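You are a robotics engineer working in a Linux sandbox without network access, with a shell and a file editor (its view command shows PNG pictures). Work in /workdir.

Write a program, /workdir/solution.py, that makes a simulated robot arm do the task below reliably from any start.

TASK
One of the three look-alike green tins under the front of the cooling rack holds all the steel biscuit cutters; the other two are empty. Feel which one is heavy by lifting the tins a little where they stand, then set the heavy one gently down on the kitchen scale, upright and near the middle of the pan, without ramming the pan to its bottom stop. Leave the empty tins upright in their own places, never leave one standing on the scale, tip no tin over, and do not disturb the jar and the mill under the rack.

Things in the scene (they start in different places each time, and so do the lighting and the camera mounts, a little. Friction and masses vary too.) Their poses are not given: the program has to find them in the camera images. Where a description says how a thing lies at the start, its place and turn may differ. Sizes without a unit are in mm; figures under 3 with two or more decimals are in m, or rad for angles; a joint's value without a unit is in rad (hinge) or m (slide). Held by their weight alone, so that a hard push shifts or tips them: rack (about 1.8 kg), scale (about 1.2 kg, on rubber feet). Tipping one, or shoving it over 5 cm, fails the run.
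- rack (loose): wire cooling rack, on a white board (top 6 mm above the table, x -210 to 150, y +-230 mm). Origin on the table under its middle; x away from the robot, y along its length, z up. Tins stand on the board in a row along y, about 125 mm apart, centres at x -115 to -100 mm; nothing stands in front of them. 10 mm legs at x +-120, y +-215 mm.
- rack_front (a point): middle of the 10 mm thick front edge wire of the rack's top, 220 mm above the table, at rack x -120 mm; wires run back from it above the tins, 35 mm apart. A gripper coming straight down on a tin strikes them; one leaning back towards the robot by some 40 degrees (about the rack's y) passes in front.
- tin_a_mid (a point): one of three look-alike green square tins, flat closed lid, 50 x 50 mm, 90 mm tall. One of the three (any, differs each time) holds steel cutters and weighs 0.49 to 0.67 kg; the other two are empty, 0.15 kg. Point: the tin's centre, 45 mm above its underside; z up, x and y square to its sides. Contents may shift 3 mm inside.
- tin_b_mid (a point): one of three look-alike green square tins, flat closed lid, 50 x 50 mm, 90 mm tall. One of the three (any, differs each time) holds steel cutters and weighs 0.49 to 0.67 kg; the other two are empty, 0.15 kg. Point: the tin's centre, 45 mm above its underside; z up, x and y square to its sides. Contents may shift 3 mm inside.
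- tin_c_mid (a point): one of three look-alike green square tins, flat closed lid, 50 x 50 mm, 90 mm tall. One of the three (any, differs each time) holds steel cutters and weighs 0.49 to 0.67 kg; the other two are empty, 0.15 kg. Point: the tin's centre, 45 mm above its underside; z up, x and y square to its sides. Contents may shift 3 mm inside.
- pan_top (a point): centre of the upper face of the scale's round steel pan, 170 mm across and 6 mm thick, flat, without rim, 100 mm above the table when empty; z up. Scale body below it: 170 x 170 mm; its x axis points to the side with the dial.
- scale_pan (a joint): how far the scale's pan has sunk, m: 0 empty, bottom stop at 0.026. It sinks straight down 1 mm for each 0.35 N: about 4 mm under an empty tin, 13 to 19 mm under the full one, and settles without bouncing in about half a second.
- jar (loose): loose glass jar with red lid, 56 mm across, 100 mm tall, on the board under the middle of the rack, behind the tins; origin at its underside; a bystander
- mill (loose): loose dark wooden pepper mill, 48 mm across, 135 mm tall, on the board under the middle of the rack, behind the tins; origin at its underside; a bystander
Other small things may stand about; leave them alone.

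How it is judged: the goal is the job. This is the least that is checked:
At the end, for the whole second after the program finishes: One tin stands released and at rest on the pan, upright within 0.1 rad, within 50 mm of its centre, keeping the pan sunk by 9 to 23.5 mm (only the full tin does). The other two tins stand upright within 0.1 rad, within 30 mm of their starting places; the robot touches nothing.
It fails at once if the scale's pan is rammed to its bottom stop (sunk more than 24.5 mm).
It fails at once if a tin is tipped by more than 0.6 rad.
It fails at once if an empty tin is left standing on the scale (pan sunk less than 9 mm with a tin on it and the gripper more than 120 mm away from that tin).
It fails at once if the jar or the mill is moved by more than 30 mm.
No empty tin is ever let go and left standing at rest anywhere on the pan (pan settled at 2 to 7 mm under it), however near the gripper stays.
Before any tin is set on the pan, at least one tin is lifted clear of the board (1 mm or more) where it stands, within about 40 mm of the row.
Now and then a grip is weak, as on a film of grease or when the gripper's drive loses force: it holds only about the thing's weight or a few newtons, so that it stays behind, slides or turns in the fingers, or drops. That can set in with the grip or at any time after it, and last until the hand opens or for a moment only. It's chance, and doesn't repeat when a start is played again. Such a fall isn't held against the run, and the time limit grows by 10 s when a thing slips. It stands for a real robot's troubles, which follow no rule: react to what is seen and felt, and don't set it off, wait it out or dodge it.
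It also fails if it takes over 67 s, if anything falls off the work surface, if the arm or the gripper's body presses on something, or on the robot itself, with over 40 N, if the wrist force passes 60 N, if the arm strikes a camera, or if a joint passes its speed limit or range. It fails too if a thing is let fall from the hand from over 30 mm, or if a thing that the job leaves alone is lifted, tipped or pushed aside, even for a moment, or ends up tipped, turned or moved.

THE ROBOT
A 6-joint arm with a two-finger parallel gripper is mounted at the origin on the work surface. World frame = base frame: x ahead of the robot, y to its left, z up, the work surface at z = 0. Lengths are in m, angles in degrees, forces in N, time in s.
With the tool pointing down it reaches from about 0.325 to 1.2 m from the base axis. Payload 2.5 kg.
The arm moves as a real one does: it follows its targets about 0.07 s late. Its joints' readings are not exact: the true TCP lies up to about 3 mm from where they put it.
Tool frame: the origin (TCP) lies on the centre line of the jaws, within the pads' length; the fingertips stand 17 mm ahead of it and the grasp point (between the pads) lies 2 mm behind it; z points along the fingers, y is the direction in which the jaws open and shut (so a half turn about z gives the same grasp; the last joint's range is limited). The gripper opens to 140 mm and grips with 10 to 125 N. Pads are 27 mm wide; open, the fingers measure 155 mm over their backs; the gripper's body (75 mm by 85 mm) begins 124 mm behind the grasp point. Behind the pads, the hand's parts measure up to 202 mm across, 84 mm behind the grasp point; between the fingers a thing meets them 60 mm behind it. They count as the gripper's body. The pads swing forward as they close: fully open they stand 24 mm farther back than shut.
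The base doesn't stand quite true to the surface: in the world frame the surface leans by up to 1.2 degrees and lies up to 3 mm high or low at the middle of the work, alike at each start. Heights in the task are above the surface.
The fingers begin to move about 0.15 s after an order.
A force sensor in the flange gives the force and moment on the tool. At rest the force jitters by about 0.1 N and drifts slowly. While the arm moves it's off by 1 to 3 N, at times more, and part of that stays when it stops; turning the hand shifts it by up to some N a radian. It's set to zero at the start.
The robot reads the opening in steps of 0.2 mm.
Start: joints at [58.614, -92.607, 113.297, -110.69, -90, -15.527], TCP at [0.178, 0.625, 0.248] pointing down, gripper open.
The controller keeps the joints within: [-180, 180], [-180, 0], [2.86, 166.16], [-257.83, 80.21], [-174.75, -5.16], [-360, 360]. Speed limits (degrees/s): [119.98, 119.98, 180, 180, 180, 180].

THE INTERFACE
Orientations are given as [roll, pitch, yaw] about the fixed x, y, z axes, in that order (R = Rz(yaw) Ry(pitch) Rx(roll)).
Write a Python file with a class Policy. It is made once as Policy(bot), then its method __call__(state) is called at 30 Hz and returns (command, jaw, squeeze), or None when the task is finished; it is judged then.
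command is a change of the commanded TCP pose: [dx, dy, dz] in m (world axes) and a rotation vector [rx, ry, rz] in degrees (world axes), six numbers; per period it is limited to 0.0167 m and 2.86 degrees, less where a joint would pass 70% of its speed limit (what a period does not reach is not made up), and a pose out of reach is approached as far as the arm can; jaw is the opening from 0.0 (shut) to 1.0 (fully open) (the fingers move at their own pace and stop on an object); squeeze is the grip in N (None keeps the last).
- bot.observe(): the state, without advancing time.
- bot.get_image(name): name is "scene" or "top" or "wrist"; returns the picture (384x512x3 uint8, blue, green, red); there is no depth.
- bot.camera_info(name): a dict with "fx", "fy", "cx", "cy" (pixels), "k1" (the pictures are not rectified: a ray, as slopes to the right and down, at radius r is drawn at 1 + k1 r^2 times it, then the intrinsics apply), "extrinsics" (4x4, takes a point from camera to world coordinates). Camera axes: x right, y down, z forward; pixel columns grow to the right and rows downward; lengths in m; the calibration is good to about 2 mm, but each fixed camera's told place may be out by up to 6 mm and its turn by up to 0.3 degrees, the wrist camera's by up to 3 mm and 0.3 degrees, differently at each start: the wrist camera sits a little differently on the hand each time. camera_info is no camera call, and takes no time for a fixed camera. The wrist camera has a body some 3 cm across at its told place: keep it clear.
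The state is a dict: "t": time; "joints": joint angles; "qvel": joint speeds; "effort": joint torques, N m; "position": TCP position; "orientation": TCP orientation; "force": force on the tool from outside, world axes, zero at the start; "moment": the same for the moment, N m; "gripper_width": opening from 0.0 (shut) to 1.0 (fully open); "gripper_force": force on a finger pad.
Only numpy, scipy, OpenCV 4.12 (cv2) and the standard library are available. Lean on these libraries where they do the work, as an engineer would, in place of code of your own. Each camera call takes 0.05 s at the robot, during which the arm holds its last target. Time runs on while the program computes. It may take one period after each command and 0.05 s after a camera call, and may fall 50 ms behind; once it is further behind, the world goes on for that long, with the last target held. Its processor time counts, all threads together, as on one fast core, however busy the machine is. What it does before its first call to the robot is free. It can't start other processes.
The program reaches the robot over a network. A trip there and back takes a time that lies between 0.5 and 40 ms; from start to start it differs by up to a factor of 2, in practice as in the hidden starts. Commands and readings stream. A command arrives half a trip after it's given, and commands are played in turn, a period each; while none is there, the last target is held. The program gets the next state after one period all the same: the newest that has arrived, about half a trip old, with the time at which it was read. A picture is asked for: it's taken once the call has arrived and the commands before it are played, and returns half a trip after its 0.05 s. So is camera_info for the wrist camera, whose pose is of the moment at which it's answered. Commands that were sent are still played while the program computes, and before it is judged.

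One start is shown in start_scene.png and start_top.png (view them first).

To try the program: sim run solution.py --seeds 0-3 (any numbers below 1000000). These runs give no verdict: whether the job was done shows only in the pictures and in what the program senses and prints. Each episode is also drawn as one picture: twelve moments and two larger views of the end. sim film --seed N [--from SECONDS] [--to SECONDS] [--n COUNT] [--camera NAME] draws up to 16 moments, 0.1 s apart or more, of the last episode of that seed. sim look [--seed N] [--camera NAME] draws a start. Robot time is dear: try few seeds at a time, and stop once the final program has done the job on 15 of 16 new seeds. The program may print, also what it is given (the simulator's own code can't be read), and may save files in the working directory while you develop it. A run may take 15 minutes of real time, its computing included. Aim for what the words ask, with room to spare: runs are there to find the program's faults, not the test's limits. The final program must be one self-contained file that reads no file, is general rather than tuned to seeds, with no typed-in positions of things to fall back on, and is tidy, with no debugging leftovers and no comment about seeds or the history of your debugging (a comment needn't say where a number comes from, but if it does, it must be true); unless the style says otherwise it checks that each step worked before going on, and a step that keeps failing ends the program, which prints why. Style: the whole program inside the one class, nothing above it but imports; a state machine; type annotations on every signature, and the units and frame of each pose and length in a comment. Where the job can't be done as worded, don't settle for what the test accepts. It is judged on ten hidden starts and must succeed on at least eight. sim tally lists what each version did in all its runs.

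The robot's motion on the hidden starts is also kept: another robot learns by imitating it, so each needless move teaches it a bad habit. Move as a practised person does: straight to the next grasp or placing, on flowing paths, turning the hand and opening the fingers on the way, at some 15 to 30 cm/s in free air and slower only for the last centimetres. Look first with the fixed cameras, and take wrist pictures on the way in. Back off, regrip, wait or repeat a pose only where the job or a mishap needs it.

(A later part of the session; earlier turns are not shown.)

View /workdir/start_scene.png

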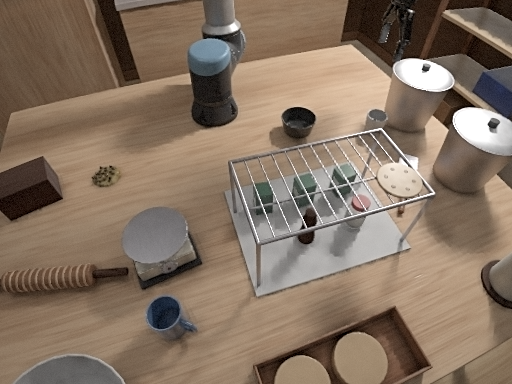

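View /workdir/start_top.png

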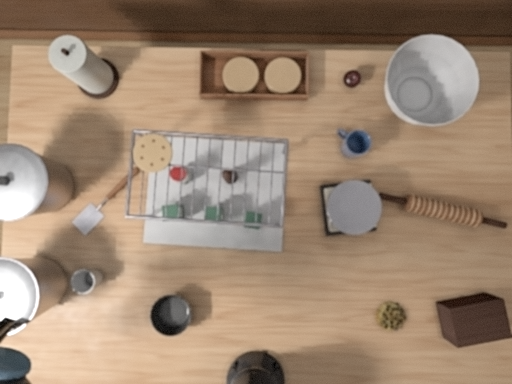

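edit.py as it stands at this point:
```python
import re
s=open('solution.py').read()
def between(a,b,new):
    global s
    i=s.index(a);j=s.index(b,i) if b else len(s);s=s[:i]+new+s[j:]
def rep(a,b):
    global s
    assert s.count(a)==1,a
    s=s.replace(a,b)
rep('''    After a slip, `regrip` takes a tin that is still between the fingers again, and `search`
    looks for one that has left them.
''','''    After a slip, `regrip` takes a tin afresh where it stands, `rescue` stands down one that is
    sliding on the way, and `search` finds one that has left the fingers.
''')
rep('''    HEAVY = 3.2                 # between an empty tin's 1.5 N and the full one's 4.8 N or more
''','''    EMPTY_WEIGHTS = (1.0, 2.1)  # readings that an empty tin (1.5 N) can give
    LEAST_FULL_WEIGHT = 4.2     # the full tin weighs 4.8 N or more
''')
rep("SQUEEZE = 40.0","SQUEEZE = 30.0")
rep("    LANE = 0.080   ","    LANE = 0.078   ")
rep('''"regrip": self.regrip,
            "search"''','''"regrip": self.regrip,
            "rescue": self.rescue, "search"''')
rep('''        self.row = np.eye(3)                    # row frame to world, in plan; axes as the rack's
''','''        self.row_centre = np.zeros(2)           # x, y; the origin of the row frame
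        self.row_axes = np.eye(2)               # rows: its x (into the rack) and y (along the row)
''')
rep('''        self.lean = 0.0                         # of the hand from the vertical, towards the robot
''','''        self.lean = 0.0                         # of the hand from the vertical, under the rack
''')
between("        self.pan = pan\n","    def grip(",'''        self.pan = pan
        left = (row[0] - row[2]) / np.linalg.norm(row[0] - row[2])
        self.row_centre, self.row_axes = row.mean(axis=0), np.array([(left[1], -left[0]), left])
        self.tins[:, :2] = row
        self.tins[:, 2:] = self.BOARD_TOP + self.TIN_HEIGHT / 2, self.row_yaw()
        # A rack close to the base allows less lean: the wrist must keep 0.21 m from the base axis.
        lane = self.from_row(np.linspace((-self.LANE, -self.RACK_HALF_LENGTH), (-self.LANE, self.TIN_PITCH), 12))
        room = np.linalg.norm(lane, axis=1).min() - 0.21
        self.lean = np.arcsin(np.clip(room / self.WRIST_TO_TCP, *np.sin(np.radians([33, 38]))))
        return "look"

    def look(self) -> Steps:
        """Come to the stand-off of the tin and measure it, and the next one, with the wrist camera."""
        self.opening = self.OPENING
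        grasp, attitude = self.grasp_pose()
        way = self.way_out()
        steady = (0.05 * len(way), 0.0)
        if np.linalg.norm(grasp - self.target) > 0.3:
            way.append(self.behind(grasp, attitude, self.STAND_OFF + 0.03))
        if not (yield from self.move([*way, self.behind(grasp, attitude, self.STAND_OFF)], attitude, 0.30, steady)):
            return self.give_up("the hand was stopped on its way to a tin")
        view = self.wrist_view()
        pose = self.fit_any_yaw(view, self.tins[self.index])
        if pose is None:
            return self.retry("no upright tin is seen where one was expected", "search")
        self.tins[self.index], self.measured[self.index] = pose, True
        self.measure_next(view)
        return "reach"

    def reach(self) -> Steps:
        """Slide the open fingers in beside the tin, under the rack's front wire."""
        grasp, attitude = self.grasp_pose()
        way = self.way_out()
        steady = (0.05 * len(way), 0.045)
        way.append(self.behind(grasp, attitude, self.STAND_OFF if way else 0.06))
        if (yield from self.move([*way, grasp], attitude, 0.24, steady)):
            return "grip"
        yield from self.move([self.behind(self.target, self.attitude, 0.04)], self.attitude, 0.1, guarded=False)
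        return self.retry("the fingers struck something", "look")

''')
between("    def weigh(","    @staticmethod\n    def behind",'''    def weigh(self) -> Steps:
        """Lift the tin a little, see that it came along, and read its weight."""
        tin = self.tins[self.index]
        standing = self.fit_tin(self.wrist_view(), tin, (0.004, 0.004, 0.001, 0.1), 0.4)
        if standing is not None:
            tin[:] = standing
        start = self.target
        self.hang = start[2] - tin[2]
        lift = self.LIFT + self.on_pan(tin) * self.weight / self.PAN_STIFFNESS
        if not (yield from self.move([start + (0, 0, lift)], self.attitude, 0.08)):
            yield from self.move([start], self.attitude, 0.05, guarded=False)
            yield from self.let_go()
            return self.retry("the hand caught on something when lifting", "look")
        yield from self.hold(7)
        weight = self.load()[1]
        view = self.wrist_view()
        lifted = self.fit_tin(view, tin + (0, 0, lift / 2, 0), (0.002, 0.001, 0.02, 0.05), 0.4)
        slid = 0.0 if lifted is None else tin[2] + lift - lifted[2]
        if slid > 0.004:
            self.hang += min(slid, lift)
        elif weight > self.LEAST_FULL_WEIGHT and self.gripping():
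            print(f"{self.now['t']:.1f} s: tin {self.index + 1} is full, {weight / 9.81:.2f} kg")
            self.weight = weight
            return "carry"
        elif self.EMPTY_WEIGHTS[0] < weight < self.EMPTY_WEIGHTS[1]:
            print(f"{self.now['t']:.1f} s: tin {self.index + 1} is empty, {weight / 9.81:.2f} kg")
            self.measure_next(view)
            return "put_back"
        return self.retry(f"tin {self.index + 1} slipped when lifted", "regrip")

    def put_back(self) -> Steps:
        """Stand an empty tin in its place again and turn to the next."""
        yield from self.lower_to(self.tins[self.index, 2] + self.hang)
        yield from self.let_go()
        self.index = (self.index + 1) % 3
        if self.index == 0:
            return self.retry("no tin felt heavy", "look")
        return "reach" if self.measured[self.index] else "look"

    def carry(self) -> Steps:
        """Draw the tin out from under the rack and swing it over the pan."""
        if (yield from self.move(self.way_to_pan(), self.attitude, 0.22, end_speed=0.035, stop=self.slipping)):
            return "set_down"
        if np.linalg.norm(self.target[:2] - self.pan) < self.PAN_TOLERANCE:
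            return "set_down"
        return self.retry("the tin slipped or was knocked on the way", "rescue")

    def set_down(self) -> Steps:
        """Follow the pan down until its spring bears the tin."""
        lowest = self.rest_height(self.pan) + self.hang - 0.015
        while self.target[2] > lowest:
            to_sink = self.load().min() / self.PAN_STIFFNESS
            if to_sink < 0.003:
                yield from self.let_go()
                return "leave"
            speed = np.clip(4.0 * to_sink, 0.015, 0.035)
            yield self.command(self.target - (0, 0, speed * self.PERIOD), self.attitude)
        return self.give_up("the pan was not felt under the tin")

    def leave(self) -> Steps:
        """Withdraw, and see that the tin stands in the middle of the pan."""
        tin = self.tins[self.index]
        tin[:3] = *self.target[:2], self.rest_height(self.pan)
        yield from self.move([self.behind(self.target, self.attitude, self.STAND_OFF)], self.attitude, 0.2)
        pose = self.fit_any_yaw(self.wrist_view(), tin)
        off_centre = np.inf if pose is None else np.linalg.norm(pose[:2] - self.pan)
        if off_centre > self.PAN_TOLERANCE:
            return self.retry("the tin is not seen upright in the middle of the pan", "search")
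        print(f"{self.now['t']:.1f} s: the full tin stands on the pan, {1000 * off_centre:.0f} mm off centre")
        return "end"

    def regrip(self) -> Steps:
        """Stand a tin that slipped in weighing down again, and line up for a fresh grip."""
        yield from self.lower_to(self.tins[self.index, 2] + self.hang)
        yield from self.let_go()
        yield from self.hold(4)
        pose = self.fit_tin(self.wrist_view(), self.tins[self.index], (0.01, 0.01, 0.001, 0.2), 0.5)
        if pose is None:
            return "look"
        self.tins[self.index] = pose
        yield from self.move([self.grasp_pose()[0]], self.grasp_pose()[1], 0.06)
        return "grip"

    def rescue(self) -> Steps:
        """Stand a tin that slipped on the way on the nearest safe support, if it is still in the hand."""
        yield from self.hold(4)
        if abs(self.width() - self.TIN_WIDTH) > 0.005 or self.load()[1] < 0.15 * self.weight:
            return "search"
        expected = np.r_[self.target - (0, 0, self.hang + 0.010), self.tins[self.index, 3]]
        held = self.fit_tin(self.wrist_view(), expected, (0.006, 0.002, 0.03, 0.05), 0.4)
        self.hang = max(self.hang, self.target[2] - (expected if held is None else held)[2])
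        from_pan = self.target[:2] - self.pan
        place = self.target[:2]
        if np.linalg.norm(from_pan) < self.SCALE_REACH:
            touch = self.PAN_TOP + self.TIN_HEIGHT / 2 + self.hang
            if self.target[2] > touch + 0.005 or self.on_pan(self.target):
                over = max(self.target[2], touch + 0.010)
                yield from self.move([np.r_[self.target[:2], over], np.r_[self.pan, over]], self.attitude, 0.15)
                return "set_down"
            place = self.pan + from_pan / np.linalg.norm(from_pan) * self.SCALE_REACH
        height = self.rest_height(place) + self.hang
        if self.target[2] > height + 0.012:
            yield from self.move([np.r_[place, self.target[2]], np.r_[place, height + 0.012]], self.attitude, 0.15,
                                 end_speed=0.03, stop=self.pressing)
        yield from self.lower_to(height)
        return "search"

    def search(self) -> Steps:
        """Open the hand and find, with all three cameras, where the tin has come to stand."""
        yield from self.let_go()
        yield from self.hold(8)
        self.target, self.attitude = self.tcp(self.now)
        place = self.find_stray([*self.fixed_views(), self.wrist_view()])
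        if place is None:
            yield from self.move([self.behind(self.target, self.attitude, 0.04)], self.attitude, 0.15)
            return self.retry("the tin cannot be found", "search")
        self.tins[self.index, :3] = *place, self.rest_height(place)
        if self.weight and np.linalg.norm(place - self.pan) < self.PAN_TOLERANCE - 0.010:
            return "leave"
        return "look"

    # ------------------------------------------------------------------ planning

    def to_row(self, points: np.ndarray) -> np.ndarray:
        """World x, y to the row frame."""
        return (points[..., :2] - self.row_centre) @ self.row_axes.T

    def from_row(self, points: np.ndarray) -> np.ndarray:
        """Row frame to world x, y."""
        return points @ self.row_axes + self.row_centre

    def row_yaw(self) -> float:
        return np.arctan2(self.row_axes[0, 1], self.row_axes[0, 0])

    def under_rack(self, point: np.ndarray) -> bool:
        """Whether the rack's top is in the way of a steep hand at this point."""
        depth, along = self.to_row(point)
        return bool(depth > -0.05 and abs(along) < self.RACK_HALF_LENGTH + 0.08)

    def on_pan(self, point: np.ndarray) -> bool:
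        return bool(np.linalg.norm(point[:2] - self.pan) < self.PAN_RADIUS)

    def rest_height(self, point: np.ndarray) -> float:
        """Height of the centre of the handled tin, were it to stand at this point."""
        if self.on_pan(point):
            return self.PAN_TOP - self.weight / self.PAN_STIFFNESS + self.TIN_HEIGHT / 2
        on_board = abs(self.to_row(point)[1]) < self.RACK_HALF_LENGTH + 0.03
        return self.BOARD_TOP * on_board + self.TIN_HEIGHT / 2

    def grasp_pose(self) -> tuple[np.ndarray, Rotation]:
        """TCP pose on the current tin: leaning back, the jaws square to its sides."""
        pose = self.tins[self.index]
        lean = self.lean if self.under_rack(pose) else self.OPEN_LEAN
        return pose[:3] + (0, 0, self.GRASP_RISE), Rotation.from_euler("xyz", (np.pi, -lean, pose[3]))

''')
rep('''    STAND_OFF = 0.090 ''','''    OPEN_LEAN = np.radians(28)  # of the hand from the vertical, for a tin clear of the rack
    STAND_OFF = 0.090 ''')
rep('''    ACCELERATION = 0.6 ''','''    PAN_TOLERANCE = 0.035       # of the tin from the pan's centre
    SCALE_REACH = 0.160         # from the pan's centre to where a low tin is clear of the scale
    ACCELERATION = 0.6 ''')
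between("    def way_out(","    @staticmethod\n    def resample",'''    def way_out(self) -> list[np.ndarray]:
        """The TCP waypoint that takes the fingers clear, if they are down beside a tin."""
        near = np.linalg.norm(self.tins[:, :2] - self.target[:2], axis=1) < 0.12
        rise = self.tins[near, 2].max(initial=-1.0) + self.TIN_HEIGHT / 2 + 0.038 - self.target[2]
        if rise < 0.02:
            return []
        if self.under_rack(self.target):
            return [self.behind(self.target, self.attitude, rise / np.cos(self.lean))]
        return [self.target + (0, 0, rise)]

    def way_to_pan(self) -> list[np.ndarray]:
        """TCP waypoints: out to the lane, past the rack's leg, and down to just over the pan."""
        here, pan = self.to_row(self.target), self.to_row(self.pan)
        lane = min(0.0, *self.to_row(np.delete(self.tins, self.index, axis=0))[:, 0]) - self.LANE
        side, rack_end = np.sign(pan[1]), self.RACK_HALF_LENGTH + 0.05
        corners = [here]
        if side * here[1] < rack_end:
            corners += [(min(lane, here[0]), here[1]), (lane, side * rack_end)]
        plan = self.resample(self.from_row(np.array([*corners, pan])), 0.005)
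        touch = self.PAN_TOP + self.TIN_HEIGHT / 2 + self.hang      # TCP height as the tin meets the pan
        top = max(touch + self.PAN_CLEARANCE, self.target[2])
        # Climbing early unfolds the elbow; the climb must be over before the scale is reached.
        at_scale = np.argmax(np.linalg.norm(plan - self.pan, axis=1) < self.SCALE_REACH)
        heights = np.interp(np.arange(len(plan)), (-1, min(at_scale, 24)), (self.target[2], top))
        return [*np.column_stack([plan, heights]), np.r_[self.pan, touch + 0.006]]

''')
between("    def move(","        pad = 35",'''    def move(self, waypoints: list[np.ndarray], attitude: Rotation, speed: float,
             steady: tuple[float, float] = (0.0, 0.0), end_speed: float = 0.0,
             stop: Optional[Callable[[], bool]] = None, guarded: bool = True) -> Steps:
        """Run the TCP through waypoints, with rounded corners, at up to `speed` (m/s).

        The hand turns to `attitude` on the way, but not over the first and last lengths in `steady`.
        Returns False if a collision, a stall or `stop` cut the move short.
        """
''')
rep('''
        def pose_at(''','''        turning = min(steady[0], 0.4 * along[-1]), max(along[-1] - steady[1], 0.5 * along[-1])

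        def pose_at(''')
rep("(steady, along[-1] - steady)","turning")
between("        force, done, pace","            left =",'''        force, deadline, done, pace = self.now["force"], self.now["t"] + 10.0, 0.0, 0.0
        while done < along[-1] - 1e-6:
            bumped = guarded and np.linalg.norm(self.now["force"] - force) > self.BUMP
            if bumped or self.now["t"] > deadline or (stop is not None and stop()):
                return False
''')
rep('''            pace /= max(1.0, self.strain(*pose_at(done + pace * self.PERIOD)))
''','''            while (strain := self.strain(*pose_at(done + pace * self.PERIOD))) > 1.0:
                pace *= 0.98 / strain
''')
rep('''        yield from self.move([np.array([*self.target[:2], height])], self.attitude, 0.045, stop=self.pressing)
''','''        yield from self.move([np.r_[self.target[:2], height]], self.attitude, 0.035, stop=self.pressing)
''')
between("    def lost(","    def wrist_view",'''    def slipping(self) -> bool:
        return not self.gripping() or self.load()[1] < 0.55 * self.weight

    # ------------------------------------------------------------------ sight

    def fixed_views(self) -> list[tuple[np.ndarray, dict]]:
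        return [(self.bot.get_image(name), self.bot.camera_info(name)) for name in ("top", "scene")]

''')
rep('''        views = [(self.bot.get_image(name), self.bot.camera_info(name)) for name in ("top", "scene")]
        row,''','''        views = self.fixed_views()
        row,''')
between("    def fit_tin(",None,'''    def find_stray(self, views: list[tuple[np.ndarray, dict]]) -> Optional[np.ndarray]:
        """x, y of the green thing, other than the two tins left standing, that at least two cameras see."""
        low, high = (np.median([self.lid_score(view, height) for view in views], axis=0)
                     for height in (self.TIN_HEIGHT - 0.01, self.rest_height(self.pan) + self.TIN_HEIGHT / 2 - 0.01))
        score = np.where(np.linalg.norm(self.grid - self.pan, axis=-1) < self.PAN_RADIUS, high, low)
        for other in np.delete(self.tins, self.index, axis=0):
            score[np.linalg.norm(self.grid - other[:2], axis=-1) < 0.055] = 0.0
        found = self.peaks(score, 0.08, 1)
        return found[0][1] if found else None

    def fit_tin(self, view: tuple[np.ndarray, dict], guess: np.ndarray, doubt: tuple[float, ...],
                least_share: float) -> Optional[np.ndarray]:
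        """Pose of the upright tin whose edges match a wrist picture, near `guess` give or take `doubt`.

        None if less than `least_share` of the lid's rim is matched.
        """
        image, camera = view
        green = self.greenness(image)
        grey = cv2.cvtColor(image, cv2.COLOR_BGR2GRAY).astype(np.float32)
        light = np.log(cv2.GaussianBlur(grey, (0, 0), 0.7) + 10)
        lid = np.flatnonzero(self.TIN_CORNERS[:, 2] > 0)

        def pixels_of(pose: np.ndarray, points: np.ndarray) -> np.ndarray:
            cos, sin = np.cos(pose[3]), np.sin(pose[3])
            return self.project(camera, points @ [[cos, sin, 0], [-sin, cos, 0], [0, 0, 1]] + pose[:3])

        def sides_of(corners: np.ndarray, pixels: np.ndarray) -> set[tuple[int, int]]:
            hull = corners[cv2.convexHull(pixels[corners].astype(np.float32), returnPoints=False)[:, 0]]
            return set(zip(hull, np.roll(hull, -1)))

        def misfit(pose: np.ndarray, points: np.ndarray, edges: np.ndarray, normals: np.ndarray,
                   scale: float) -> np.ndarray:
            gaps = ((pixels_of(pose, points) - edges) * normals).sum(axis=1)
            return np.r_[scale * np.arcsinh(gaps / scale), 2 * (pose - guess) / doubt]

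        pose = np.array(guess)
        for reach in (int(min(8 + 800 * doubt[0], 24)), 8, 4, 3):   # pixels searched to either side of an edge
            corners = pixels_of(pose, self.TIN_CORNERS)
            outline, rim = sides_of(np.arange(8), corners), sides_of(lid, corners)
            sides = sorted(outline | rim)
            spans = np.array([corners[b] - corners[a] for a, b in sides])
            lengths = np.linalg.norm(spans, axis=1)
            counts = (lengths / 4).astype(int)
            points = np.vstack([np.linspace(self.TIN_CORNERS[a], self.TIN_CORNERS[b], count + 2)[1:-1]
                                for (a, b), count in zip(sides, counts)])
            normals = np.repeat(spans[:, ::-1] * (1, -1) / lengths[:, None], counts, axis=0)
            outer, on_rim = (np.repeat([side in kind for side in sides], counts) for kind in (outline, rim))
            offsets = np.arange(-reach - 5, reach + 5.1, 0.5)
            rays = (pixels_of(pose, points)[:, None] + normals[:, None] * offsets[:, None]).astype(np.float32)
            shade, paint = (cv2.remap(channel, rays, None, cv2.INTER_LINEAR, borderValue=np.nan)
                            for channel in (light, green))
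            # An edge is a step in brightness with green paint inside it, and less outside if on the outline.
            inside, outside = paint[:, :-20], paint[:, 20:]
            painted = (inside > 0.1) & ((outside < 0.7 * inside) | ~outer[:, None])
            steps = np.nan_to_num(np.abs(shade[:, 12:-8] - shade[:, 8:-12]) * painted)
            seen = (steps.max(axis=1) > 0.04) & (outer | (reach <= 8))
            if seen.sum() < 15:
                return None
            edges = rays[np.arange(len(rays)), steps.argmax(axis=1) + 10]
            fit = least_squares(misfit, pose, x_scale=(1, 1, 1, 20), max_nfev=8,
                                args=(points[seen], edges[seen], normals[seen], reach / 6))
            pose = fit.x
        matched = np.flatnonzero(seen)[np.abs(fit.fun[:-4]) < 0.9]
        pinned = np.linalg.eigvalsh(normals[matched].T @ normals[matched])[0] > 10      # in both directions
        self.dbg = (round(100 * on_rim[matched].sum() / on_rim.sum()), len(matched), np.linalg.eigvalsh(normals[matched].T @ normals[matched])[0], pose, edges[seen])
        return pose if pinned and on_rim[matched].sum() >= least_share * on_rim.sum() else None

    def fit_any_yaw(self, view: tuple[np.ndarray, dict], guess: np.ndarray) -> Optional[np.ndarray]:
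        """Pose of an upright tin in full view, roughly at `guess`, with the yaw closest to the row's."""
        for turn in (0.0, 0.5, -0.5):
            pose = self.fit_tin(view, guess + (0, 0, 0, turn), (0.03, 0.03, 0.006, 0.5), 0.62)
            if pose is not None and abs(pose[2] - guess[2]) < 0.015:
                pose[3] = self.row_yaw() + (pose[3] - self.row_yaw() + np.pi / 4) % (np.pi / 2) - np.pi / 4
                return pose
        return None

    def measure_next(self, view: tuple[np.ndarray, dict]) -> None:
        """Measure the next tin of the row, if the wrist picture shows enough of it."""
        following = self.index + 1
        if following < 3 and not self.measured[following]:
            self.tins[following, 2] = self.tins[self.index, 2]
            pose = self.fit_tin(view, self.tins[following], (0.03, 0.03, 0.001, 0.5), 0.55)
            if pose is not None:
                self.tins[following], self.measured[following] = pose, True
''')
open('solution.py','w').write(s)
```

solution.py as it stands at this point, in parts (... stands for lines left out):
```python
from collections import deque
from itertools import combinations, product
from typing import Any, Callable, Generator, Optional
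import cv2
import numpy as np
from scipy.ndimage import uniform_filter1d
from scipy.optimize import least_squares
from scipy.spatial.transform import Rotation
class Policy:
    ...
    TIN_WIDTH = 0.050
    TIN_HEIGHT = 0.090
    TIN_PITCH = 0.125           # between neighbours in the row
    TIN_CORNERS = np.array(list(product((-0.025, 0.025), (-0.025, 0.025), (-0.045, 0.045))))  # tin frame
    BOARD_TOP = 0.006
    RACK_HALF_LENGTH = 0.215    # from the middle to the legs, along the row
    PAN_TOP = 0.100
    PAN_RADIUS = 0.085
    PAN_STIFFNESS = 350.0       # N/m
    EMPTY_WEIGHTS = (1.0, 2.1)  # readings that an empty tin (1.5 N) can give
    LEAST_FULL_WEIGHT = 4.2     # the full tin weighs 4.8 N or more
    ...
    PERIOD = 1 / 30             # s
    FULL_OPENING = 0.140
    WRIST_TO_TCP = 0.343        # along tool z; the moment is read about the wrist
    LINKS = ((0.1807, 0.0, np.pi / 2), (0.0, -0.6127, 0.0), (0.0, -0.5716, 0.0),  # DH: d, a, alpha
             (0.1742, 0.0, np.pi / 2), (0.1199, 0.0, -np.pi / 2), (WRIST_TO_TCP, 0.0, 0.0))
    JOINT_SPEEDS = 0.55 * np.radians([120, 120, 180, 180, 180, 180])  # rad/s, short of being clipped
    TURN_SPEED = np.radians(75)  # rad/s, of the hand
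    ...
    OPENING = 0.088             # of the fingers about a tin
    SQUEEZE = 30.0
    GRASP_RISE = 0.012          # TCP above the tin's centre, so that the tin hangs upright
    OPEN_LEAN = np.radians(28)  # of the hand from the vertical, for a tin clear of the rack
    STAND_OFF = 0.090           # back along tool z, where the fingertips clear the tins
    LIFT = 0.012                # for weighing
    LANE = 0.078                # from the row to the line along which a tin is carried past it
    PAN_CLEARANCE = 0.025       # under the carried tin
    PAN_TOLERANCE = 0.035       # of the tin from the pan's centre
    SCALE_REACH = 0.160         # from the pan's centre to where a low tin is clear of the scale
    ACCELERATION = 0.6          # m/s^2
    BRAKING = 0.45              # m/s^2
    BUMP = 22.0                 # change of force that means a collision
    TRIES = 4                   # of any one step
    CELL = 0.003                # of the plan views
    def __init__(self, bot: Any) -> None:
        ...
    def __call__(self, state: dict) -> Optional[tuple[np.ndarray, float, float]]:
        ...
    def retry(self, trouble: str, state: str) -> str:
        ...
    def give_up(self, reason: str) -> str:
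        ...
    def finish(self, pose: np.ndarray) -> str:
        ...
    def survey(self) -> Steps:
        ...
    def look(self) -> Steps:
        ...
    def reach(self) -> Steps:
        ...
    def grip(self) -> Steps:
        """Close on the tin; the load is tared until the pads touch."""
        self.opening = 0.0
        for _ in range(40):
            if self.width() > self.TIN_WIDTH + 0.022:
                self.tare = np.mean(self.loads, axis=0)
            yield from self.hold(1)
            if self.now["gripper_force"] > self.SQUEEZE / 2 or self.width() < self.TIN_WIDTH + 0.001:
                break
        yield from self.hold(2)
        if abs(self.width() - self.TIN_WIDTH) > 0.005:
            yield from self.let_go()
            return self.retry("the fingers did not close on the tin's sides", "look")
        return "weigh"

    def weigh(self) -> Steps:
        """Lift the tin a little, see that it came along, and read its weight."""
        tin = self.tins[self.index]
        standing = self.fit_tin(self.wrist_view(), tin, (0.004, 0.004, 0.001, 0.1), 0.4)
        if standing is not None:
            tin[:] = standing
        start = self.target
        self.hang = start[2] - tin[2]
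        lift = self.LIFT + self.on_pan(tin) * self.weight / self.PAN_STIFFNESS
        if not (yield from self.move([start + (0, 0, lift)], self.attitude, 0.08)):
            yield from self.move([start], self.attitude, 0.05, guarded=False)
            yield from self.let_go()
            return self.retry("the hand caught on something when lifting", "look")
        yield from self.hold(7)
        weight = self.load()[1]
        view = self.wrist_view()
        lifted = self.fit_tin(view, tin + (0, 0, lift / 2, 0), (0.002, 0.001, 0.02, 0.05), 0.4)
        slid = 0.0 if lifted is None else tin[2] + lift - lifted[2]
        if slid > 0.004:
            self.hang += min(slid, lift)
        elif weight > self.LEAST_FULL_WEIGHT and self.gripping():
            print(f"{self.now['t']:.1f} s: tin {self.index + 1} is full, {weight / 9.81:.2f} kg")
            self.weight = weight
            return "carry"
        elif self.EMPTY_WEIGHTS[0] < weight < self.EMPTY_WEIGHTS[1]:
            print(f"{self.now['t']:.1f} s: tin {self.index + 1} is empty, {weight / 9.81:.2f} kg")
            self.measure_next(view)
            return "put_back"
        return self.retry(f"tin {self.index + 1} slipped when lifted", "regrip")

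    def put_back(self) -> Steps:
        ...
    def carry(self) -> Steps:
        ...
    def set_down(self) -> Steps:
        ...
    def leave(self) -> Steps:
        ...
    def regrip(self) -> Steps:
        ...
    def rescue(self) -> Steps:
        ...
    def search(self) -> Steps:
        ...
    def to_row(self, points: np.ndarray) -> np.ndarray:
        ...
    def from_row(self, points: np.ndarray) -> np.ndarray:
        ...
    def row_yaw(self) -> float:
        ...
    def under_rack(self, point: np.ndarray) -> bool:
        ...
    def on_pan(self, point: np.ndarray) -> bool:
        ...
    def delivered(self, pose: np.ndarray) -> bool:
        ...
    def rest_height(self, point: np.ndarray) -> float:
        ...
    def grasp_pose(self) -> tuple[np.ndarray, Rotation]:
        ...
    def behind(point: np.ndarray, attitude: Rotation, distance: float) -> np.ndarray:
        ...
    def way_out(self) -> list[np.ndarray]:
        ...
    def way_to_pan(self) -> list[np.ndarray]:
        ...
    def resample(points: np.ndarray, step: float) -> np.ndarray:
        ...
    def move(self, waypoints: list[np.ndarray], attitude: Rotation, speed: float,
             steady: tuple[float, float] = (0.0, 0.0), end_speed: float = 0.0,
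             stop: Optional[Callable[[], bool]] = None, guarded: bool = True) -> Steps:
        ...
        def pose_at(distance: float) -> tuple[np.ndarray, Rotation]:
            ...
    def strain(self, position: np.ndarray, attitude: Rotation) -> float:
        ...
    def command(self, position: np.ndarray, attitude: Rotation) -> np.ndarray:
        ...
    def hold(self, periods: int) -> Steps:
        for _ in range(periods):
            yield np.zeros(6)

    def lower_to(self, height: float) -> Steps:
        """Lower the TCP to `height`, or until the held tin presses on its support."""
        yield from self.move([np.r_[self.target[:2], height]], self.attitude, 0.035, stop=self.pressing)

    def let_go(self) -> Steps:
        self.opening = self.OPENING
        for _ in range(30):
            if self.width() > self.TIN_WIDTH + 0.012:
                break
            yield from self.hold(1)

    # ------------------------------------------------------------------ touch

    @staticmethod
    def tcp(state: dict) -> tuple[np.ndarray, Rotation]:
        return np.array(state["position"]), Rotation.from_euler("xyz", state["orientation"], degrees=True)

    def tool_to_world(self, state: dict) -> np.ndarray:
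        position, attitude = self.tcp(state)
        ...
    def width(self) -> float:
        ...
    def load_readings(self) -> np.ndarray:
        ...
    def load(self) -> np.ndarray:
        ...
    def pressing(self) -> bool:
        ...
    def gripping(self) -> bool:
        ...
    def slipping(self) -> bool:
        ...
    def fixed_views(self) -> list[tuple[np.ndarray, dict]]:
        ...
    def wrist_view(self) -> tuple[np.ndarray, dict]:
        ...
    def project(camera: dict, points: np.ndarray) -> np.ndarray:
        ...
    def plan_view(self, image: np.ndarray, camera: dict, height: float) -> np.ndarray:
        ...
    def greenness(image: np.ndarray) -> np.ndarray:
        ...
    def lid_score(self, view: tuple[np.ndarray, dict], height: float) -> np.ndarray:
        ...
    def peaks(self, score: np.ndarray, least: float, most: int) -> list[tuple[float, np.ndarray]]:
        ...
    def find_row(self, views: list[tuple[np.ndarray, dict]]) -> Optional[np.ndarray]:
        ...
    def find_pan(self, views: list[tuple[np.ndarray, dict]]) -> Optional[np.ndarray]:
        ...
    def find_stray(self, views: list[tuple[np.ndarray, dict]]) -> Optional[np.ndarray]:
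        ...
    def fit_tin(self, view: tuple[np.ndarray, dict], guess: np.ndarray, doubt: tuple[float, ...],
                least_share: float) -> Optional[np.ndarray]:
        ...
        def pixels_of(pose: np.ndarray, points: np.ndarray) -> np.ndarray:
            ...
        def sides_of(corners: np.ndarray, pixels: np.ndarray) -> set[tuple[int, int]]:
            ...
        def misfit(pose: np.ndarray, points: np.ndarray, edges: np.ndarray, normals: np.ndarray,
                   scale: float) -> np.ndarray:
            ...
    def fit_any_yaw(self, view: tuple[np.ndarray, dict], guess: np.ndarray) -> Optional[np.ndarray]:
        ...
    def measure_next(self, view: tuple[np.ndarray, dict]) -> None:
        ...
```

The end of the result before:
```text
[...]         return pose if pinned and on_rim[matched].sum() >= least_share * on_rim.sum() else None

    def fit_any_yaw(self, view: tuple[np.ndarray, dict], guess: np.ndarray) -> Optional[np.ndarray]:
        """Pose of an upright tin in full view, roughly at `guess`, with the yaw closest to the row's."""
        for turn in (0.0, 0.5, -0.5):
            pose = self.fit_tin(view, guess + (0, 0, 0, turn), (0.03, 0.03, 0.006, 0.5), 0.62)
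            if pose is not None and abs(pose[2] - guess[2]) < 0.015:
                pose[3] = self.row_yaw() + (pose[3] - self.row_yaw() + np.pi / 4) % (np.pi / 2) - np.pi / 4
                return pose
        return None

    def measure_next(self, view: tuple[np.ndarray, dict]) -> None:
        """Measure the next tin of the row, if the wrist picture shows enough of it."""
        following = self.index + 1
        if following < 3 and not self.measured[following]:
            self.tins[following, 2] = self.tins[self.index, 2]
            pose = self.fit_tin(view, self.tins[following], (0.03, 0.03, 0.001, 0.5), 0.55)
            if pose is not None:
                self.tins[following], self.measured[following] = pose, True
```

```bash
cd /workdir; cat > edit3.py <<'E'
exec(open('edit.py').read().split("rep('''    After")[0])
between("    def let_go(","    # ------------------------------------------------------------------ touch",'''    def let_go(self) -> Steps:
        """Open the fingers; returns whether they came clear of the tin."""
        self.opening = self.OPENING
        for _ in range(45):
            if self.width() > self.TIN_WIDTH + 0.012:
                return True
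            yield from self.hold(1)
        return False

''')
rep('''        yield from self.let_go()
        self.index = (self.index + 1) % 3
''','''        if not (yield from self.let_go()):
            return self.give_up("the fingers do not open")
        if self.fit_tin(self.wrist_view(), self.tins[self.index], (0.006, 0.006, 0.001, 0.1), 0.35) is None:
            return self.retry("the empty tin is not seen back in its place", "look")
        self.index = (self.index + 1) % 3
''')
rep('''                yield from self.let_go()
                return "leave"
''','''                return "leave" if (yield from self.let_go()) else self.give_up("the fingers do not open")
''')
open('solution.py','w').write(s)
E
python3 edit3.py; sim run solution.py --seeds 100-107
```

```text
seed 100: ran (14.54 s, 0.07 s of it while the program computed)
  peaks (forces smoothed over 0.04 s; joint_speed as a share of its limit): {'wrist_N': 6.73, 'joint_speed': 0.57}
  printed:
    4.5 s: tin 1 is empty, 0.16 kg
    8.1 s: tin 2 is full, 0.57 kg
    13.2 s: the full tin stands on the pan, 1 mm off centre
seed 101: ran (12.82 s, 0.07 s of it while the program computed)
  peaks (forces smoothed over 0.04 s; joint_speed as a share of its limit): {'wrist_N': 6.27, 'joint_speed': 0.39}
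  printed:
    4.5 s: tin 1 slipped when lifted; going on with 'regrip'
    6.4 s: tin 1 is full, 0.53 kg
    11.4 s: the full tin stands on the pan, 2 mm off centre
seed 102: ran (17.57 s, 0.12 s of it while the program computed)
  peaks (forces smoothed over 0.04 s; joint_speed as a share of its limit): {'wrist_N': 7.03, 'joint_speed': 0.51}
  printed:
    4.7 s: tin 1 is empty, 0.16 kg
    8.3 s: tin 2 is empty, 0.16 kg
    11.9 s: tin 3 is full, 0.59 kg
    16.2 s: the full tin stands on the pan, 1 mm off centre
seed 103: ran (14.5 s, 0.07 s of it while the program computed)
  peaks (forces smoothed over 0.04 s; joint_speed as a share of its limit): {'wrist_N': 6.21, 'joint_speed': 0.56}
  printed:
    4.6 s: tin 1 is empty, 0.17 kg
    8.2 s: tin 2 is full, 0.53 kg
    13.1 s: the full tin stands on the pan, 3 mm off centre
seed 104: ran (11.5 s, 0.07 s of it while the program computed)
  peaks (forces smoothed over 0.04 s; joint_speed as a share of its limit): {'wrist_N': 6.73, 'joint_speed': 0.42}
  printed:
    4.6 s: tin 1 is full, 0.58 kg
    10.1 s: the full tin stands on the pan, 0 mm off centre
seed 105: ran (17.05 s, 0.07 s of it while the program computed)
  peaks (forces smoothed over 0.04 s; joint_speed as a share of its limit): {'wrist_N': 7.59, 'joint_speed': 0.57}
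  printed:
    4.2 s: tin 1 is empty, 0.17 kg
    7.7 s: tin 2 is empty, 0.15 kg
    11.2 s: tin 3 is full, 0.61 kg
    15.7 s: the full tin stands on the pan, 3 mm off centre
seed 106: ran (17.01 s, 0.06 s of it while the program computed)
  peaks (forces smoothed over 0.04 s; joint_speed as a share of its limit): {'wrist_N': 6.0, 'joint_speed': 0.47}
  printed:
    4.6 s: tin 1 is empty, 0.14 kg
    8.2 s: tin 2 is empty, 0.14 kg
    11.8 s: tin 3 is full, 0.50 kg
    15.6 s: the full tin stands on the pan, 2 mm off centre
seed 107: ran (11.48 s, 0.07 s of it while the program computed)
  peaks (forces smoothed over 0.04 s; joint_speed as a share of its limit): {'wrist_N': 6.37, 'joint_speed': 0.41}
  printed:
    4.6 s: tin 1 is full, 0.52 kg
    10.1 s: the full tin stands on the pan, 2 mm off centre
seed 100 drawn, picture: /workdir/pics/film_40_100.png
seed 101 drawn, picture: /workdir/pics/film_40_101.png
seed 102 drawn, picture: /workdir/pics/film_40_102.png
seed 103 drawn, picture: /workdir/pics/film_40_103.png
seed 104 drawn, picture: /workdir/pics/film_40_104.png
seed 105 drawn, picture: /workdir/pics/film_40_105.png
seed 106 drawn, picture: /workdir/pics/film_40_106.png
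seed 107 drawn, picture: /workdir/pics/film_40_107.png
8 run
```

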